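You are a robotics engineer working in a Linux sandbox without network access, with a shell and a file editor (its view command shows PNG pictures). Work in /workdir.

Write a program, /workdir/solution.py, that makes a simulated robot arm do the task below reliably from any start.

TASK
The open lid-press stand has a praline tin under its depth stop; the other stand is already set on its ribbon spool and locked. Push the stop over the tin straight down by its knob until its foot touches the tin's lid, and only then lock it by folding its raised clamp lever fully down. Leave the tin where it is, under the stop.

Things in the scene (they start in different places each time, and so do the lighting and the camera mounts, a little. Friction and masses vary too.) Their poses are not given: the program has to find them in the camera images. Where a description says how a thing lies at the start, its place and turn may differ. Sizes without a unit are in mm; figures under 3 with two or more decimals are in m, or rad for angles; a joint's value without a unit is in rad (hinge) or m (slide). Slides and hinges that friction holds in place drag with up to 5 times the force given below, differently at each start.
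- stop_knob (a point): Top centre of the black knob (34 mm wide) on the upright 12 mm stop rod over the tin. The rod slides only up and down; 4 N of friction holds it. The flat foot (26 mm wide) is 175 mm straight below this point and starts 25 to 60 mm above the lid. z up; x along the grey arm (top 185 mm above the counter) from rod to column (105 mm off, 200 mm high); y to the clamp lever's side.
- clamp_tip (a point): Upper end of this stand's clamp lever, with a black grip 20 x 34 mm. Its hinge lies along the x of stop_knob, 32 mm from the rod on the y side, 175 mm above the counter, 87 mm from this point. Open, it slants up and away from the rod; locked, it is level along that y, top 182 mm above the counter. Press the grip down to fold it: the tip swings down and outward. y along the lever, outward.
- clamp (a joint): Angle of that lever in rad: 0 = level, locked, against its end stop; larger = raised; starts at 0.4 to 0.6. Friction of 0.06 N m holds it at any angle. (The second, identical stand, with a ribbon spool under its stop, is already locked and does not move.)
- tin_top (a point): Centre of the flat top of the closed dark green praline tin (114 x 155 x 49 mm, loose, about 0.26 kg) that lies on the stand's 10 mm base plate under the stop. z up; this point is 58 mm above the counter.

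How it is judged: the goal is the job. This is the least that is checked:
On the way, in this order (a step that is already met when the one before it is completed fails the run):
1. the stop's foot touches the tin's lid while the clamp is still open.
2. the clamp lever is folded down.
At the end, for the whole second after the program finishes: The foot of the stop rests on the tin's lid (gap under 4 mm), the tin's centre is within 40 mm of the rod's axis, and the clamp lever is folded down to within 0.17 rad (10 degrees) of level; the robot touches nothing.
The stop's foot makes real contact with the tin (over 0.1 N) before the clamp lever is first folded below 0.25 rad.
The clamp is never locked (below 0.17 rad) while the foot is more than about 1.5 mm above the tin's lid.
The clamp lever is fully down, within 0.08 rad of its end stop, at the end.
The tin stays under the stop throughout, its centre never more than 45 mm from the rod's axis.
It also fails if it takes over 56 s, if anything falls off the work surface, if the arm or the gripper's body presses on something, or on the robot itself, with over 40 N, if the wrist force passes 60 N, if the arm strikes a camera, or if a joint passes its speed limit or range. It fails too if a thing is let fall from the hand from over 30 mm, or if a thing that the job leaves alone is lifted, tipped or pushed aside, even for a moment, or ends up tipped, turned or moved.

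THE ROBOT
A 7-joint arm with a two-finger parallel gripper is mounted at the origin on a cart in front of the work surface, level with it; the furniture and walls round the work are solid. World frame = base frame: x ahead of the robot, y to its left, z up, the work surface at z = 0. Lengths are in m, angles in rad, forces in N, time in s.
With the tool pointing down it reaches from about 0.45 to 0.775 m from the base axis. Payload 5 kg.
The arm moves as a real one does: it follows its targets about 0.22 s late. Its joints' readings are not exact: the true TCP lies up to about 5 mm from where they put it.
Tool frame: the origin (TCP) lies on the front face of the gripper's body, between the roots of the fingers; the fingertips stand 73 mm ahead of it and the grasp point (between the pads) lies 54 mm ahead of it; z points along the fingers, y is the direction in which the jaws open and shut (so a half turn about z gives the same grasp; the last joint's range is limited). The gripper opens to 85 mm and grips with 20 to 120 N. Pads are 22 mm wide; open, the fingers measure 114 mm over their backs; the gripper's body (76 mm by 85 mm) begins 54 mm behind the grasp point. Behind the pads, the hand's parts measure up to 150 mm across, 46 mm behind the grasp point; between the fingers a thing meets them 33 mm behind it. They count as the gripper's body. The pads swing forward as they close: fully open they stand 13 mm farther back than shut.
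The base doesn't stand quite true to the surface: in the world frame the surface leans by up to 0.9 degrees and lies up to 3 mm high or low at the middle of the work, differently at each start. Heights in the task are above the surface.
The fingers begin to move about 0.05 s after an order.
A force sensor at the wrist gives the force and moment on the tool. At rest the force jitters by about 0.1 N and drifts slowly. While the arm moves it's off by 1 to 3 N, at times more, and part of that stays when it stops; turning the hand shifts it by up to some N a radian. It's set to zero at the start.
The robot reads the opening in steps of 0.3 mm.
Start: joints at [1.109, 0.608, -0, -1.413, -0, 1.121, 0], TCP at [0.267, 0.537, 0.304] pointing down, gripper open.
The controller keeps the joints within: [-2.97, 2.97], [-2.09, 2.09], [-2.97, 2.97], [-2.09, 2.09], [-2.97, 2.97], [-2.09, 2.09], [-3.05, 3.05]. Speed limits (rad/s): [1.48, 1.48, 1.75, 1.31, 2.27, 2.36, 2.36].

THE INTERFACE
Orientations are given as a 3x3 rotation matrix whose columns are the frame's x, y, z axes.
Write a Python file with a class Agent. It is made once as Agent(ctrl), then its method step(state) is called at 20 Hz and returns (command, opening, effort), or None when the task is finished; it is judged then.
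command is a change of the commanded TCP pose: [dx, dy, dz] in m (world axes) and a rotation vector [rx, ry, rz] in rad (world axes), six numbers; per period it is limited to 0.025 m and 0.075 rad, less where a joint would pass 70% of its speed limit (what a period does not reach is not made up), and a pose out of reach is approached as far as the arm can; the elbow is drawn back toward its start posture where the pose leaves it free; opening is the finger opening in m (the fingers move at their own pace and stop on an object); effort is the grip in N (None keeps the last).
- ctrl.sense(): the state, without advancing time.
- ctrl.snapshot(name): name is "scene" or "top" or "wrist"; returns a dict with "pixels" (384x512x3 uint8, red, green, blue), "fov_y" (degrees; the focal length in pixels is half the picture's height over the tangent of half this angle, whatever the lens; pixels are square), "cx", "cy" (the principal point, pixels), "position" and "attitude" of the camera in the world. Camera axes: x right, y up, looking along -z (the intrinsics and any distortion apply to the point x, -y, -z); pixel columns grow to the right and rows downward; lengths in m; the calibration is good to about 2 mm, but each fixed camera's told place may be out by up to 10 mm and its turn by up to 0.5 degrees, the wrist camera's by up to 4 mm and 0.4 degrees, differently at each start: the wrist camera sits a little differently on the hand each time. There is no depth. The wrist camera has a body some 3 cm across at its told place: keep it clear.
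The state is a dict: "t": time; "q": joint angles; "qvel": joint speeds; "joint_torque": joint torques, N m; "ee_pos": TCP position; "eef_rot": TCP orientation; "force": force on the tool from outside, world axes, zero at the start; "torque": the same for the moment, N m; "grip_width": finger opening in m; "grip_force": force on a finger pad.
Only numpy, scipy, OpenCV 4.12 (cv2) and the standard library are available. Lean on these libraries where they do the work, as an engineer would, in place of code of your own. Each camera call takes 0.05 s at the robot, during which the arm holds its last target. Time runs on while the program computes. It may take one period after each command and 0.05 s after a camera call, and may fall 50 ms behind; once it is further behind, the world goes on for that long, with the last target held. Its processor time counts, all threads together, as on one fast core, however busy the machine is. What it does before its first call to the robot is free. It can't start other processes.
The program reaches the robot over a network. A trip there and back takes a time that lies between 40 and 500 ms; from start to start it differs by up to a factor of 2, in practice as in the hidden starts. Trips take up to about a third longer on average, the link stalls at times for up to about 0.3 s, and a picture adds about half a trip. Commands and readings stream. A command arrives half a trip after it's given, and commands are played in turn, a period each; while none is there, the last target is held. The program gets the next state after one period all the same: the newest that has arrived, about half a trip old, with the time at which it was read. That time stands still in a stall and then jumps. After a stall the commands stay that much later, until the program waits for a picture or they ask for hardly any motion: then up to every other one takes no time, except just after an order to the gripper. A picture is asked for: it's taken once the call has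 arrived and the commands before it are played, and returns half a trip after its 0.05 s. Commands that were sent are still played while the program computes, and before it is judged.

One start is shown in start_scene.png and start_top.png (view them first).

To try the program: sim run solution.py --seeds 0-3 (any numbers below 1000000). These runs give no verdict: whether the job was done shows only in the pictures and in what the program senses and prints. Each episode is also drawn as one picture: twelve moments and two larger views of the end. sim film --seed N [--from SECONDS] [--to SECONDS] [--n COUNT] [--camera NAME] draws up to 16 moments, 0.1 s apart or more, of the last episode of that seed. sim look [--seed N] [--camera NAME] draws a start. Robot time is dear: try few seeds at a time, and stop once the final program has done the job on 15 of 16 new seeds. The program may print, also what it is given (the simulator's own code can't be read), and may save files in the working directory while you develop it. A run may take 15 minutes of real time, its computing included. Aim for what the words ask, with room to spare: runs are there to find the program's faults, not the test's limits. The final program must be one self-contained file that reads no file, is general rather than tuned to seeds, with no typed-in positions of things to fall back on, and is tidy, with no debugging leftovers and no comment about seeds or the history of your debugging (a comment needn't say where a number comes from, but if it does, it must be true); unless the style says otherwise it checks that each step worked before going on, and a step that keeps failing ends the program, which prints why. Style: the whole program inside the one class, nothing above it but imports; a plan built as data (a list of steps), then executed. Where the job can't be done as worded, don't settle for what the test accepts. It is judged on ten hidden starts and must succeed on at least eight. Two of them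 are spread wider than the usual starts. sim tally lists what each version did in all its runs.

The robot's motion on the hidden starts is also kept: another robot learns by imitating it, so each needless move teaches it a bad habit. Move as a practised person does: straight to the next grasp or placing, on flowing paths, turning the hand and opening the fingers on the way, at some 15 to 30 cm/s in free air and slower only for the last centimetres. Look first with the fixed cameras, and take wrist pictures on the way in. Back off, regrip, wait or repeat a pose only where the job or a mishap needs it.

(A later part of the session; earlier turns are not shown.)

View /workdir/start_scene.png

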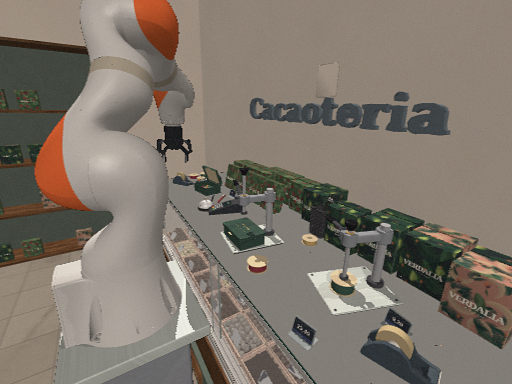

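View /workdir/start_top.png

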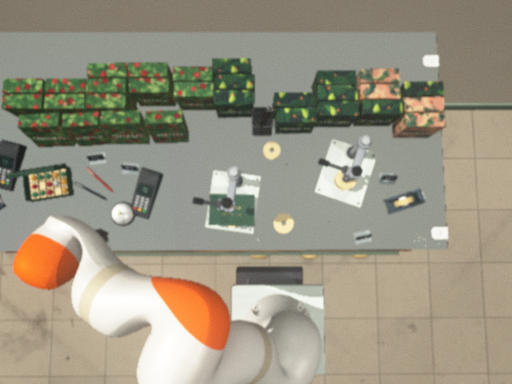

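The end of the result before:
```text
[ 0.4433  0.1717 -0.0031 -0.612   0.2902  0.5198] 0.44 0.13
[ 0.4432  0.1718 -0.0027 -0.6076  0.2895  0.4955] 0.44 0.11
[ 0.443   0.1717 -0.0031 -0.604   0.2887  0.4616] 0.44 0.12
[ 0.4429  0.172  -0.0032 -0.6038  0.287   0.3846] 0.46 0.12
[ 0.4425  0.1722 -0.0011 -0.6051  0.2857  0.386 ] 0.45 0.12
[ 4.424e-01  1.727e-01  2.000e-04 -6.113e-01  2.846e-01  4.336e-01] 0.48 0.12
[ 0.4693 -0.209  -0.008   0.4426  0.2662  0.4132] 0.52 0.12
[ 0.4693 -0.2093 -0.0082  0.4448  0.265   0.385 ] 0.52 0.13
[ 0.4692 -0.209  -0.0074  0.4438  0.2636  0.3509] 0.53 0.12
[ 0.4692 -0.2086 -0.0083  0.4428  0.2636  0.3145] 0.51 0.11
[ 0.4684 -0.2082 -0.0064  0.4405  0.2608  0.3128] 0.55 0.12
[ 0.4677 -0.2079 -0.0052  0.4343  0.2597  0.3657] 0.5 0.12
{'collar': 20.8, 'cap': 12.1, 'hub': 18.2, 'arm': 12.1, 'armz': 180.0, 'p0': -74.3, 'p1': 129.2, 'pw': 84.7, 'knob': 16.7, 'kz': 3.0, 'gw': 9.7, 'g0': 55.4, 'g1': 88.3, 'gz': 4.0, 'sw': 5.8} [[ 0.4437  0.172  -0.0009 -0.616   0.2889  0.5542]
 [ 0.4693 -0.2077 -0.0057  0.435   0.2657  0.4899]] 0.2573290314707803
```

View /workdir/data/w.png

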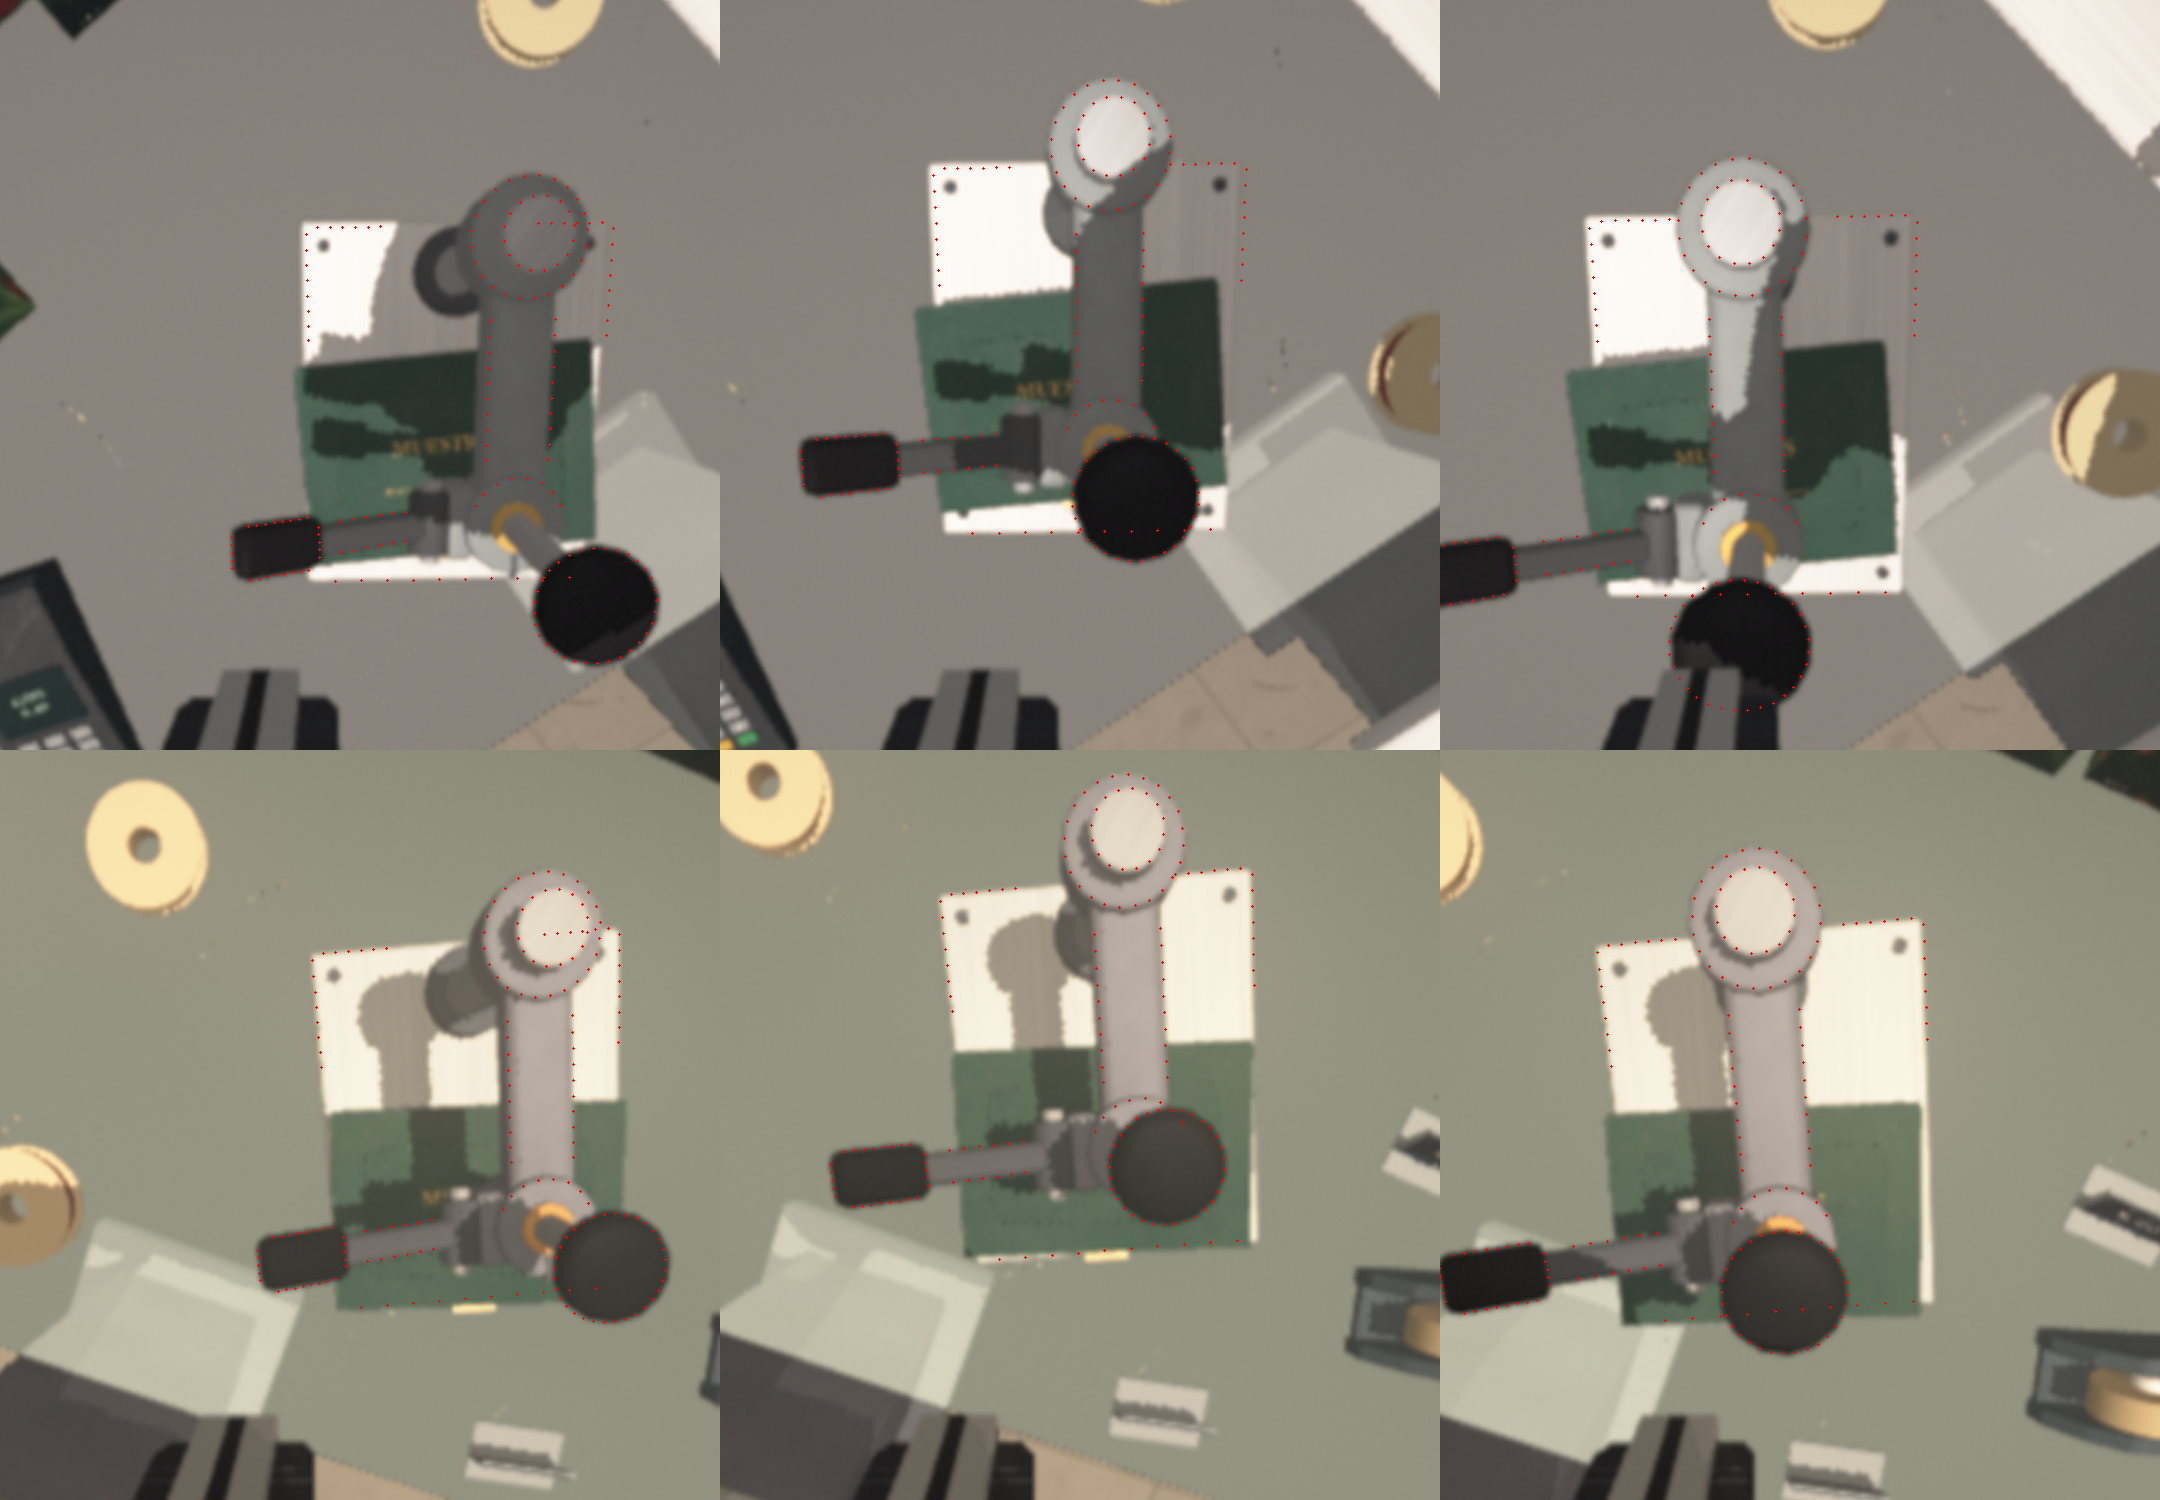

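```bash
cd /workdir; cat > solution.py <<'E'
import cv2
import numpy as np
from scipy.ndimage import gaussian_filter1d
from scipy.optimize import least_squares
from scipy.spatial.transform import Rotation


class Agent:
    """Pushes a lid-press stand's stop down onto the tin, then folds its clamp lever.

    Both are pressed from above with the shut fingertips. The stand's frame has its origin on
    the counter under the rod, x towards the column and y along the lever. A stand pose is
    (x, y, z, yaw, lean about x, lean about y, knob height, lever angle).
    """

    class Failure(Exception):
        """A step that did not work."""

    PERIOD = 0.05
    TIP = 0.073             # fingertips ahead of the TCP
    GRIP_EFFORT = 80.0

    KNOB_DOWN = 0.233       # top of the knob with the foot on the lid
    LEVER_DOWN = 0.182      # top of the locked lever
    HINGE_Y, HINGE_Z = 0.032, 0.175
    PRESS_RADIUS = 0.069    # where the grip is pressed, from the hinge
    TIP_HALF = 0.007        # half the thickness of the shut fingertips

    FREE_SPEED = 0.28
    PUSH_SPEED = 0.05
    CREEP_SPEED = 0.004
    ACCELERATION = 0.7
    TURN_SPEED = 1.0
    CREEP_ZONE = 0.007
    DEPTH_TOLERANCE = 0.012

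    def __init__(self, ctrl):
        self.ctrl = ctrl
        self.plan = [
            ("find the tin's stand", self.find_stand, {}),
            ("approach the stand", self.approach, {"view": (-0.015, 0.04, 0.34)}),
            ("measure the stand", self.measure_stand, {}),
            ("push the stop onto the lid", self.press,
             {"route": self.knob_route, "max_drag": 20.0, "seat_force": 8.0}),
            ("fold the clamp lever", self.press,
             {"route": self.lever_route, "max_drag": 5.0, "seat_force": 5.0}),
            ("withdraw", self.withdraw, {"rise": 0.08}),
        ]
        self.state = None
        self.tip = None     # commanded fingertip position
        self.yaw = None     # commanded heading of the tool's x axis
        self.stand = None
        self.commands = self.execute()

    def step(self, state):
        self.state = state
        return next(self.commands, None)

    def execute(self):
        self.tip = self.measured_tip()
        self.yaw = np.arctan2(self.state["eef_rot"][1][0], self.state["eef_rot"][0][0])
        for name, action, arguments in self.plan:
            try:
                yield from action(**arguments) or ()
            except self.Failure as failure:
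                print(f"Stopped: could not {name}: {failure}.")
                return
        print("Done: the stop is on the lid and the clamp is locked.")

    # Steps

    def find_stand(self):
        self.stand, score = self.search_overview(self.ctrl.snapshot("top"))
        print(self.stand.round(4), score)

    def approach(self, view):
        goal = self.to_world(self.stand, view)
        via = self.tip + 0.3 * (goal - self.tip)
        via[2] = goal[2]
        yield from self.follow([(via, self.FREE_SPEED), (goal, self.FREE_SPEED)], blend=0.04, end_speed=0.1)

    def measure_stand(self):
        self.stand, support = self.fit_outline(self.ctrl.snapshot("wrist"), self.stand)
        print(self.stand.round(4), support)

    def knob_route(self):
        top = self.stand[6]
        return [((0, 0, top + 0.03), self.FREE_SPEED), ((0, 0, top + 0.008), 0.12)], [(0, 0, self.KNOB_DOWN)]

    def lever_route(self):
        arc = [self.lever_contact(a) for a in np.linspace(self.stand[7] + 0.1, 0, 6)]
        over = max(self.KNOB_DOWN, arc[0][2]) + 0.02
        return [((0, 0, over), 0.15), ((0, arc[0][1], over), 0.2), (arc[0], 0.12)], arc[1:]

    def lever_contact(self, angle):
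        """Fingertip position that holds the lever at this angle."""
        half = self.LEVER_DOWN - self.HINGE_Z
        c, s = np.cos(angle), np.sin(angle)
        return np.array([0, self.HINGE_Y + self.PRESS_RADIUS * c - half * s,
                         self.HINGE_Z + self.PRESS_RADIUS * s + half * c + self.TIP_HALF * np.tan(angle)])

    def press(self, route, max_drag, seat_force):
        free, stroke = route()
        stroke = self.to_world(self.stand, stroke)
        seat = stroke[-1, 2]
        stroke[:, 2] = np.maximum(stroke[:, 2], seat + self.CREEP_ZONE)
        legs = [(self.to_world(self.stand, p), v) for p, v in free] + [(p, self.PUSH_SPEED) for p in stroke]
        yield from self.follow(legs, end_speed=self.CREEP_SPEED)
        while self.state["force"][2] < max_drag + seat_force:
            if self.tip[2] < seat - self.DEPTH_TOLERANCE:
                raise self.Failure("no stop")
            yield self.command(self.tip - (0, 0, self.CREEP_SPEED * self.PERIOD))
        for _ in range(12):
            yield self.command(self.tip)
        print("seat", self.measured_tip()[2] - seat, self.tip[2] - seat, self.state["force"])

    def withdraw(self, rise):
        yield from self.follow([(self.tip + (0, 0, rise), 0.2)])

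    # Motion

    def measured_tip(self):
        return np.asarray(self.state["ee_pos"]) + self.TIP * np.asarray(self.state["eef_rot"])[:, 2]

    def command(self, tip, yaw=None):
        yaw = self.yaw if yaw is None else yaw
        change = np.r_[tip - self.tip, 0.0, 0.0, yaw - self.yaw]
        self.tip, self.yaw = np.array(tip), yaw
        return change, 0.0, self.GRIP_EFFORT

    def follow(self, legs, blend=0.005, end_speed=0.0):
        """Runs through (point, speed) legs with rounded corners, turning to the stand's heading."""
        corners = np.array([self.tip] + [point for point, _ in legs])
        marks = np.r_[0, np.cumsum(np.linalg.norm(np.diff(corners, axis=0), axis=1))]
        s = np.linspace(0, marks[-1], int(marks[-1] / 0.001) + 3)
        path = np.column_stack([np.interp(s, marks, axis) for axis in corners.T])
        pad = int(4 * blend / s[1]) + 1
        padded = np.pad(path, ((pad, pad), (0, 0)), mode="reflect", reflect_type="odd")
        path = gaussian_filter1d(padded, blend / s[1], axis=0)[pad:-pad]

        limit = np.array([speed for _, speed in legs])[np.searchsorted(marks[1:-1], s)]
        limit[0], limit[-1] = 0.0, end_speed
        speed = np.sqrt((limit ** 2 + 2 * self.ACCELERATION * np.abs(s[:, None] - s)).min(axis=1))
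        times = np.r_[0, np.cumsum(2 * s[1] / (speed[1:] + speed[:-1]))]

        start_yaw, turn = self.yaw, self.stand[3] - self.yaw
        count = int(np.ceil(max(times[-1], 1.5 * abs(turn) / self.TURN_SPEED) / self.PERIOD))
        for u in np.arange(1, count + 1) / count:
            tip = np.array([np.interp(u * times[-1], times, axis) for axis in path.T])
            yield self.command(tip, start_yaw + turn * u * u * (3 - 2 * u))

    # Geometry

    @staticmethod
    def to_world(stand, points):
        lean = Rotation.from_euler("ZXY", stand[3:6])
        return lean.apply(np.asarray(points, float)) + stand[:3]

    @staticmethod
    def focal_length(shot):
        return shot["pixels"].shape[0] / 2 / np.tan(np.radians(shot["fov_y"]) / 2)

    def project(self, shot, points):
        local = (points - shot["position"]) @ np.asarray(shot["attitude"])
        scale = self.focal_length(shot) / -local[..., 2:]
        return local[..., :2] * (1, -1) * scale + (shot["cx"], shot["cy"])

    def unproject(self, shot, u, v, height):
        ray = np.asarray(shot["attitude"]) @ (u - shot["cx"], shot["cy"] - v, -self.focal_length(shot))
        return shot["position"] + ray * (height - shot["position"][2]) / ray[2]

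    @staticmethod
    def sample(image, pixels):
        return cv2.remap(image, pixels.astype(np.float32), None, cv2.INTER_LINEAR)

    # Top camera

    def search_overview(self, shot):
        """Rough pose of the stand that has a green lid on its white plate, and the match's score."""
        rgb = cv2.GaussianBlur(shot["pixels"].astype(np.float32), (0, 0), 0.8)
        r, g, b = cv2.split(rgb)
        green = np.clip(((g - r) / (g + r + 10) - 0.09) / 0.1, 0, 1) * (g > b)
        light = (r + g + b) / 765
        pale = cv2.min(cv2.min(r, g), b)
        white = np.clip((pale / np.median(pale[::4, ::4]) - 1.3) / 0.3, 0, 1)

        def spots(*grids):
            return np.array([(x, y, z) for xs, ys, z in grids for x in xs for y in ys]) / 1000

        across = (-70, -35, 0, 35, 70)
        lid = spots(((-42, -25), (-60, -30, 0, 30, 60), 58), ((0, 42), (-60, -40), 58), ((42,), (40, 60), 58))
        plate = spots(((-67,), across, 10), ((90, 123), (-76, -55, 55, 76), 10))
        counter = spots(((-84,), across, 0), ((140,), (-76, -55, 55, 76), 0), ((-60, 80, 120), (-97, 97), 0))
        arm = spots(((40, 60, 80), (0,), 185), ((99, 111), (-6, 6), 200))
        black = spots(((0,), (0,), 275), ((0,), (85,), 210), ((0,), (98,), 217))
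        terms = [(green, lid, 1), (green, plate, -0.5), (green, counter, -0.5),
                 (light, plate, 1), (light, counter, -1), (light, arm, 0.7), (light, black, -0.7)]

        def best_near(pose, reach, steps, turn, turns):
            shifts = np.linspace(-reach, reach, steps)
            poses = pose + np.stack(np.meshgrid(shifts, shifts, np.linspace(-turn, turn, turns)), -1).reshape(-1, 3)
            x, y, yaw = poses.T[..., None]
            c, s = np.cos(yaw), np.sin(yaw)
            score = 0
            for image, points, weight in terms:
                px, py, pz = points.T
                world = np.stack([x + c * px - s * py, y + s * px + c * py, 0 * x + pz], -1)
                score = score + weight * self.sample(image, self.project(shot, world)).mean(axis=1)
            return poses[score.argmax()], score.max()

        likely = cv2.blur(green, (35, 35)) * np.sqrt(cv2.blur(white, (61, 61)).clip(0))
        v, u = np.unravel_index(likely.argmax(), likely.shape)
        pose = np.r_[self.unproject(shot, u, v, 0.058)[:2], 0.0]
        for search in ((0.048, 13, np.pi, 37), (0.012, 7, 0.18, 9), (0.004, 5, 0.04, 5)):
            pose, score = best_near(pose, *search)
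        return np.array([pose[0], pose[1], 0.0, pose[2], 0.0, 0.0, 0.275, 0.5]), score

    # Wrist camera

    def outline(self, stand):
        """Short segments (count, 2 ends, xyz) along the stand's edges, and the part of each."""
        edges = []

        def ring(part, x, radius, z, count, span=np.pi):
            t = np.linspace(-span, span, count + 1)
            edges.append((part, np.column_stack([x + radius * np.cos(t), radius * np.sin(t), 0 * t + z])))

        def line(part, start, end, count):
            edges.append((part, np.linspace(start, end, count + 1)))

        c, s = np.cos(stand[7]), np.sin(stand[7])

        def lever(x, along, up):
            return x, 1000 * self.HINGE_Y + along * c - up * s, 1000 * self.HINGE_Z + along * s + up * c

        ring("frame", 105, 21, 185, 24)
        ring("frame", 105, 12, 200, 16)
        ring("frame", 0, 18, 185, 8, span=1.3)
        line("frame", (-75, -80, 10), (-75, 80, 10), 10)
        ring("knob", 0, 16.7, 1000 * stand[6] - 3, 32)
        line("lever", lever(-7, 55, 4), lever(7, 55, 4), 5)
        line("lever", lever(-7, 88, 0), lever(7, 88, 0), 5)
        for side in (-1, 1):
            line("frame", (22, 12 * side, 180), (80, 12 * side, 180), 10)
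            line("frame", (65, 85 * side, 10), (127, 85 * side, 10), 8)
            line("frame", (130, 40 * side, 10), (130, 82 * side, 10), 6)
            line("lever", lever(10 * side, 58, 4), lever(10 * side, 84, 4), 8)
            line("lever", lever(6 * side, 12, 2), lever(6 * side, 48, 2), 6)
        ends = np.concatenate([np.stack([p[:-1], p[1:]], axis=1) for _, p in edges]) / 1000
        parts = np.concatenate([[part] * (len(p) - 1) for part, p in edges])
        return self.to_world(stand, ends.reshape(-1, 3)).reshape(-1, 2, 3), parts

    def edge_pixels(self, shot, segments):
        """Midpoints and normals of the segments in the picture."""
        ends = self.project(shot, segments)
        along = ends[..., 1, :] - ends[..., 0, :]
        along /= np.linalg.norm(along, axis=-1, keepdims=True)
        return ends.mean(axis=-2), along[..., ::-1] * (-1, 1)

    @staticmethod
    def gradients(shot, blur):
        image = cv2.GaussianBlur(np.log(shot["pixels"].astype(np.float32) + 20), (0, 0), blur)
        return cv2.Sobel(image, -1, 1, 0) / 8, cv2.Sobel(image, -1, 0, 1) / 8

    def edge_strength(self, gradients, pixels, normals):
        """0 to 1: how clearly the picture has an edge with these normals at these pixels."""
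        gx, gy = (self.sample(image, pixels) for image in gradients)
        nx, ny = normals[..., :1].astype(np.float32), normals[..., 1:].astype(np.float32)
        edge = np.linalg.norm(gx * nx + gy * ny, axis=-1) - np.linalg.norm(gx * ny - gy * nx, axis=-1)
        edge = edge.clip(0)
        return edge / (edge + 0.05)

    def fit_outline(self, shot, guess):
        """The stand's pose that best fits the picture, and the share of each part's edges found."""
        gradients = self.gradients(shot, 1.5)
        steps = np.arange(-0.039, 0.04, 0.003)
        shifts = np.stack(np.meshgrid(steps, steps, [0.0]), -1).reshape(-1, 3)
        trials = []
        for turn in np.linspace(-0.16, 0.16, 9):
            stand = guess.copy()
            stand[3] += turn
            segments, parts = self.outline(stand)
            segments = segments[parts == "frame"]
            pixels = self.project(shot, segments.mean(axis=1) + shifts[:, None])
            score = self.edge_strength(gradients, pixels, self.edge_pixels(shot, segments)[1]).mean(axis=1)
            stand[:3] += shifts[score.argmax()]
            trials.append((score.max(), stand))
        stand = max(trials, key=lambda trial: trial[0])[1]

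        for part, index, values in (("knob", 6, np.arange(0.225, 0.305, 0.003)),
                                    ("lever", 7, np.arange(-0.1, 0.8, 0.05))):
            options = np.tile(stand, (len(values), 1))
            options[:, index] = values
            segments = np.array([self.outline(option)[0][parts == part] for option in options])
            stand = options[self.edge_strength(gradients, *self.edge_pixels(shot, segments)).mean(axis=1).argmax()]

        gradients = self.gradients(shot, 0.7)
        for reach in (4, 3, 2):
            pixels, normals = self.edge_pixels(shot, self.outline(stand)[0])
            offsets = np.arange(-reach, reach + 0.1, 0.25)
            strength = self.edge_strength(gradients, pixels[:, None] + normals[:, None] * offsets[:, None],
                                          normals[:, None])
            peak = offsets[(strength * (1 - 0.15 * (offsets / reach) ** 2)).argmax(axis=1)]
            found = (strength.max(axis=1) > 0.25) & (np.abs(peak) < reach)
            targets = pixels + normals * peak[:, None]

            def misfit(pose):
                errors = (self.edge_pixels(shot, self.outline(pose)[0])[0] - targets) * normals
                return np.r_[errors.sum(axis=1)[found], pose[4:6] / 0.02]

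            stand = least_squares(misfit, stand, loss="cauchy", f_scale=0.6, x_scale="jac", max_nfev=4).x
        close = found & (np.abs(peak) < 1.2)
        return stand, {part: close[parts == part].mean() for part in ("frame", "knob", "lever")}
E
cat > dev/mk.sh <<'E'
# logging wrapper around solution.py
cd /workdir; cat solution.py > dev/logged.py; cat >> dev/logged.py <<'F'

import pickle, time
Base=Agent
class Ctl:
    def __init__(s,c): s.c=c; s.shots=[]
    def sense(s): return s.c.sense()
    def snapshot(s,n):
        r=s.c.snapshot(n); s.shots.append((n,r)); return r
class Agent(Base):
    def __init__(s,c): s.k=Ctl(c); s.log=[]; Base.__init__(s,s.k)
    def step(s,st):
        r=Base.step(s,st); s.log.append((st,s.tip.copy(),s.yaw))
        if r is None:
            s.k.snapshot('wrist'); s.k.snapshot('scene')
            pickle.dump((s.stand,s.k.shots,s.log),open('/workdir/data/run_%d.pkl'%time.time_ns(),'wb'))
        return r
F
E
sh dev/mk.sh; sim run dev/logged.py --seeds 0-1
cat > dev/tr.py <<'E'
import pickle,glob,sys,numpy as np
f=sorted(glob.glob('/workdir/data/run_*'))[int(sys.argv[1])]
stand,shots,log=pickle.load(open(f,'rb'))
for i,(st,tip,yaw) in enumerate(log):
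    if i>=int(sys.argv[2]): print(i,'%.2f'%st['t'],np.round(tip*1e3,1),np.round((st['ee_pos']+.073*st['eef_rot'][:,2])*1e3,1),st['force'].round(1),round(st['grip_width']*1e3,1))
E
python3 dev/tr.py -2 30
```

```text
seed 0: stopped at 7.56 s: the force at the wrist passed 60 N (7.56 s, 0.11 s of it while the program computed)
  peaks (forces smoothed over 0.04 s; joint_speed as a share of its limit): {'wrist_N': 60.43, 'joint_speed': 0.3}
  printed:
    [ 0.4549  0.1731  0.     -0.6281  0.      0.      0.275   0.5   ] 1.4918858
    [ 4.462e-01  1.741e-01 -5.000e-04 -6.241e-01  1.500e-02 -3.700e-03
      2.868e-01  5.704e-01] {'frame': np.float64(0.8018867924528302), 'knob': np.float64(1.0), 'lever': np.float64(1.0)}
seed 1: stopped at 7.65 s: the force at the wrist passed 60 N (7.65 s, 0.09 s of it while the program computed)
  peaks (forces smoothed over 0.04 s; joint_speed as a share of its limit): {'wrist_N': 60.46, 'joint_speed': 0.38}
  printed:
    [ 0.4533 -0.1937  0.      0.3491  0.      0.      0.275   0.5   ] 1.2220383
    [ 0.4669 -0.2079 -0.0042  0.4277  0.0021  0.0114  0.2669  0.5127] {'frame': np.float64(0.9150943396226415), 'knob': np.float64(1.0), 'lever': np.float64(0.9736842105263158)}
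seed 0 drawn, picture: /workdir/pics/film_20_0.png
seed 1 drawn, picture: /workdir/pics/film_20_1.png
2 run
Traceback (most recent call last):
  File "/workdir/dev/tr.py", line 2, in <module>
    f=sorted(glob.glob('/workdir/data/run_*'))[int(sys.argv[1])]
      ~~~~~~~~~~~~~~~~~~~~~~~~~~~~~~~~~~~~~~~~^^^^^^^^^^^^^^^^^^
IndexError: list index out of range
```

```bash
cd /workdir; python3 - <<'E'
s=open('dev/mk.sh').read()
s=s.replace("s.k=Ctl(c); s.log=[];","s.k=Ctl(c); s.log=[]; s.id=time.time_ns(); s.f=open('/workdir/data/log_%d.txt'%s.id,'w',buffering=1);")
s=s.replace("        if r is None:\n","        s.f.write('%.3f '%st['t']+' '.join('%.1f'%x for x in np.r_[s.tip*1e3,s.measured_tip()*1e3,st['force'],st['grip_width']*1e3])+'\\n')\n        if r is None:\n").replace("%time.time_ns(),'wb'","%s.id,'wb'")
open('dev/mk.sh','w').write(s)
E
sh dev/mk.sh; sim run dev/logged.py --seeds 0 | head -2; tail -n 110 data/log_*
```

View /workdir/pics/film_20_0.png

```text
seed 0: stopped at 7.56 s: the force at the wrist passed 60 N (7.56 s, 0.11 s of it while the program computed)
  peaks (forces smoothed over 0.04 s; joint_speed as a share of its limit): {'wrist_N': 60.43, 'joint_speed': 0.3}
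1.492 344.9 411.3 336.8 306.2 475.0 299.2 0.4 0.8 0.2 0.0
1.517 349.6 403.7 337.9 308.1 472.0 302.1 0.6 1.2 -0.1 0.0
1.567 354.4 395.9 338.7 311.9 465.8 307.6 -0.6 0.2 0.3 0.0
1.650 359.3 388.0 339.2 318.3 455.3 316.0 0.3 0.9 1.4 0.0
1.667 364.2 380.0 339.6 319.7 453.1 317.5 0.7 -0.5 0.5 0.0
1.717 369.1 372.0 339.8 323.7 446.6 321.8 0.6 1.5 0.3 0.0
1.767 374.0 364.0 339.9 327.9 439.7 325.5 -0.3 1.7 -0.5 0.0
1.833 379.0 355.9 339.9 333.7 430.5 329.7 0.1 0.4 0.4 0.0
1.883 383.9 347.9 340.0 338.1 423.2 332.2 0.6 -0.1 -0.0 0.0
1.950 388.9 339.8 340.0 344.2 413.4 334.8 1.5 0.0 -0.2 0.0
2.000 393.9 331.8 340.0 348.7 406.0 336.3 0.5 -0.5 0.5 0.0
2.050 398.9 323.7 340.0 353.1 398.9 337.3 1.4 0.3 0.4 0.0
2.067 403.8 315.6 340.0 354.5 396.5 337.6 0.4 -0.6 -0.2 0.0
2.117 408.8 307.6 340.0 359.0 389.3 338.4 -0.5 -0.2 1.0 0.0
2.183 413.8 299.5 340.0 365.2 379.2 339.0 -0.9 0.3 -0.4 0.0
2.250 418.7 291.4 340.0 371.6 368.9 339.4 0.7 -0.1 0.9 0.0
2.283 423.7 283.4 340.0 374.8 363.7 339.5 1.0 0.8 0.5 0.0
2.333 428.7 275.3 340.0 379.7 355.7 339.7 0.6 1.3 0.2 0.0
2.400 433.6 267.2 340.0 386.3 345.1 339.8 0.3 -0.4 -0.8 0.0
2.442 438.6 259.1 340.0 390.4 338.5 339.9 0.2 0.8 -1.0 0.0
2.467 443.5 251.2 340.0 392.9 334.5 339.9 0.3 0.2 0.1 0.0
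2.517 448.0 243.9 340.0 397.8 326.4 340.0 -0.5 -0.7 -0.4 0.0
2.600 452.1 237.3 340.0 406.1 313.0 340.0 -0.2 -1.2 -0.2 0.0
2.617 455.8 231.3 340.0 407.7 310.3 340.0 0.2 -0.6 -0.3 0.0
2.667 459.0 226.0 340.0 412.7 302.3 340.0 0.3 -0.3 -0.4 0.0
2.733 461.8 221.4 340.0 419.3 291.5 340.0 1.0 0.5 -1.4 0.0
2.792 464.2 217.5 340.0 425.1 282.1 340.0 0.8 -0.0 -1.0 0.0
2.842 466.2 214.3 340.0 430.1 274.1 340.0 0.3 -0.7 0.1 0.0
2.883 465.8 213.6 339.6 434.1 267.5 340.0 0.5 -1.6 0.2 0.0
3.433 464.8 211.6 338.5 465.3 216.0 340.0 0.3 -0.8 0.2 0.0
3.475 462.9 208.3 336.7 465.6 215.5 340.0 0.3 -0.5 -0.1 0.0
3.492 460.4 203.6 334.1 465.7 215.3 340.0 0.2 -0.3 -0.1 0.0
3.542 457.1 197.5 330.8 465.8 215.0 340.0 0.3 -0.5 -0.3 0.0
3.633 453.0 190.2 326.8 466.1 214.6 340.0 -0.0 -0.4 -0.4 0.0
3.683 448.7 182.2 322.5 466.0 214.3 339.9 0.3 -0.1 0.1 0.0
3.708 445.2 175.8 318.7 466.0 214.1 339.8 0.2 -0.4 -0.0 0.0
3.758 443.2 172.2 314.6 465.7 213.4 339.4 0.6 0.0 0.3 0.0
3.817 442.7 171.2 309.5 464.8 211.8 338.5 1.3 0.3 0.4 0.0
3.875 442.7 171.0 303.7 463.5 209.4 337.3 0.8 -0.1 0.3 0.0
3.925 442.7 171.1 298.3 462.3 206.9 336.0 0.5 0.6 0.1 0.0
3.983 442.8 171.1 294.6 460.1 202.9 333.7 0.3 0.7 1.0 0.0
4.025 442.8 171.2 292.1 458.1 199.0 331.7 0.3 1.0 0.6 0.0
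4.067 442.8 171.2 289.6 455.7 194.5 329.2 0.5 -0.5 1.4 0.0
4.125 442.9 171.2 287.2 452.2 187.9 325.4 0.2 -2.1 -0.0 0.0
4.175 442.9 171.2 284.7 449.5 183.0 321.7 -0.1 -2.2 0.6 0.0
4.217 442.9 171.3 282.2 447.8 179.7 318.3 0.1 -2.1 1.0 0.0
4.275 443.0 171.3 279.8 445.9 176.4 312.9 0.3 -1.5 0.7 0.0
4.325 443.0 171.3 277.3 444.9 174.6 308.3 -0.4 -1.0 -0.2 0.0
4.342 443.0 171.4 274.9 444.6 174.1 306.8 -0.3 -1.3 -0.8 0.0
4.392 443.1 171.4 272.4 444.0 173.1 302.5 -0.4 -0.4 -0.5 0.0
4.483 443.1 171.4 269.9 443.4 172.0 295.9 0.2 -0.4 -0.5 0.0
4.533 443.1 171.4 267.5 443.2 171.7 292.8 0.5 -0.1 -0.5 0.0
4.575 443.1 171.5 265.0 443.1 171.6 290.4 0.3 -0.4 -0.4 0.0
4.617 443.2 171.5 262.6 443.1 171.4 288.1 -0.2 -0.2 3.6 0.0
4.683 443.2 171.5 260.1 443.1 171.4 284.7 -0.8 0.1 3.8 0.0
4.733 443.2 171.5 257.6 443.1 171.5 282.1 -0.3 0.9 3.8 0.0
4.783 443.3 171.6 255.2 443.1 171.5 279.6 -0.8 1.2 3.1 0.0
4.825 443.3 171.6 252.7 443.1 171.5 277.5 -0.7 1.7 2.9 0.0
4.875 443.3 171.6 250.3 443.1 171.5 275.0 -1.1 1.3 3.2 0.0
4.925 443.4 171.7 247.8 443.1 171.6 272.5 -1.3 1.8 3.5 0.0
4.983 443.4 171.7 245.3 443.1 171.6 269.6 -1.4 1.8 3.5 0.0
5.033 443.4 171.7 242.9 443.1 171.6 267.1 -2.1 1.5 3.0 0.0
5.050 443.5 171.7 240.5 443.1 171.6 266.3 -2.5 1.5 3.3 0.0
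5.100 443.5 171.8 239.5 443.1 171.6 263.8 -3.0 1.4 2.8 0.0
5.183 443.5 171.8 239.3 443.1 171.6 259.7 -2.8 0.2 3.0 -0.0
5.233 443.5 171.8 239.1 443.1 171.6 257.2 -2.6 0.2 3.5 -0.0
5.283 443.5 171.8 238.9 443.2 171.6 254.8 -2.5 0.2 3.2 -0.0
5.325 443.5 171.8 238.7 443.2 171.7 252.7 -2.9 0.4 2.8 -0.0
5.383 443.5 171.8 238.5 443.2 171.7 249.8 -2.9 0.4 3.4 -0.0
5.433 443.5 171.8 238.3 443.2 171.7 247.4 -3.0 0.1 3.0 -0.0
5.483 443.5 171.8 238.1 443.3 171.7 245.2 -3.0 -0.4 3.0 -0.0
5.533 443.5 171.8 237.9 443.2 171.7 243.3 -2.5 -0.2 2.8 -0.0
5.583 443.5 171.8 237.7 443.3 171.7 242.0 -2.7 -0.1 2.8 -0.0
5.600 443.5 171.8 237.5 443.3 171.7 241.6 -2.7 -0.2 2.7 -0.0
5.642 443.5 171.8 237.3 443.3 171.7 240.8 -2.7 -0.1 2.5 -0.0
5.725 443.5 171.8 237.1 443.3 171.8 239.8 -2.1 -0.4 2.8 -0.0
5.783 443.5 171.8 236.9 443.3 171.7 239.3 -2.2 -0.5 2.8 -0.0
5.833 443.5 171.8 236.7 443.3 171.7 238.9 -2.2 -0.2 2.5 -0.0
5.883 443.5 171.8 236.5 443.3 171.7 238.6 -2.3 -0.2 2.8 -0.0
5.925 443.5 171.8 236.3 443.3 171.7 238.4 -2.2 -0.0 2.9 -0.0
5.975 443.5 171.8 236.1 443.3 171.7 238.2 -2.3 -0.1 2.8 -0.0
6.008 443.5 171.8 235.9 443.3 171.8 238.0 -2.4 0.2 2.8 -0.0
6.058 443.5 171.8 235.7 443.3 171.7 237.8 -2.3 0.1 2.6 -0.0
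6.117 443.5 171.8 235.5 443.3 171.8 237.6 -2.5 0.2 2.6 -0.0
6.158 443.5 171.8 235.3 443.3 171.8 237.4 -2.5 0.3 2.7 -0.0
6.192 443.5 171.8 235.1 443.3 171.8 237.2 -2.5 0.2 2.4 -0.0
6.275 443.5 171.8 234.9 443.3 171.8 236.9 -2.6 0.3 2.7 -0.0
6.333 443.5 171.8 234.7 443.3 171.8 236.7 -2.2 0.1 2.7 -0.0
6.383 443.5 171.8 234.5 443.4 171.8 236.5 -2.2 0.2 2.6 -0.0
6.425 443.5 171.8 234.3 443.3 171.8 236.3 -2.4 0.2 2.3 -0.0
6.483 443.5 171.8 234.1 443.3 171.8 236.0 -2.4 0.3 2.6 -0.0
6.533 443.5 171.8 233.9 443.3 171.8 235.9 -2.4 0.2 2.8 -0.0
6.583 443.5 171.8 233.7 443.3 171.8 235.6 -2.3 0.4 2.7 -0.0
6.633 443.5 171.8 233.5 443.3 171.8 235.5 -2.4 0.6 2.7 -0.0
6.675 443.5 171.8 233.3 443.3 171.8 235.3 -2.3 0.5 2.8 -0.0
6.733 443.5 171.8 233.1 443.3 171.8 235.0 -2.3 0.5 2.8 -0.0
6.783 443.5 171.8 232.9 443.3 171.8 234.9 -2.5 0.7 2.7 -0.0
6.833 443.5 171.8 232.7 443.3 171.8 234.6 -2.6 0.7 2.8 -0.0
6.883 443.5 171.8 232.5 443.3 171.8 234.5 -2.5 0.8 2.8 -0.0
6.933 443.5 171.8 232.3 443.3 171.8 234.3 -2.4 0.8 2.9 -0.0
6.975 443.5 171.8 232.1 443.3 171.8 234.1 -2.5 0.8 2.7 -0.0
7.025 443.5 171.8 231.9 443.3 171.8 233.9 -2.4 0.8 2.6 -0.0
7.067 443.5 171.8 231.7 443.4 171.8 233.8 -2.4 0.7 2.7 -0.0
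7.133 443.5 171.8 231.5 443.4 171.8 233.5 -3.9 0.7 9.5 -0.0
7.183 443.5 171.8 231.3 443.4 171.8 233.4 -5.5 0.2 15.8 0.0
7.233 443.5 171.8 231.1 443.4 171.8 233.4 -6.8 -0.4 21.9 0.0
7.275 443.5 171.8 230.9 443.4 171.9 233.4 -8.0 -0.8 27.0 0.0
7.325 443.5 171.8 230.9 443.4 171.9 233.3 -9.4 -1.3 33.4 0.0
7.350 443.5 171.8 230.9 443.4 171.9 233.3 -10.1 -1.5 36.6 0.0
7.400 443.5 171.8 230.9 443.5 171.9 233.2 -11.8 -2.2 42.8 0.0
```

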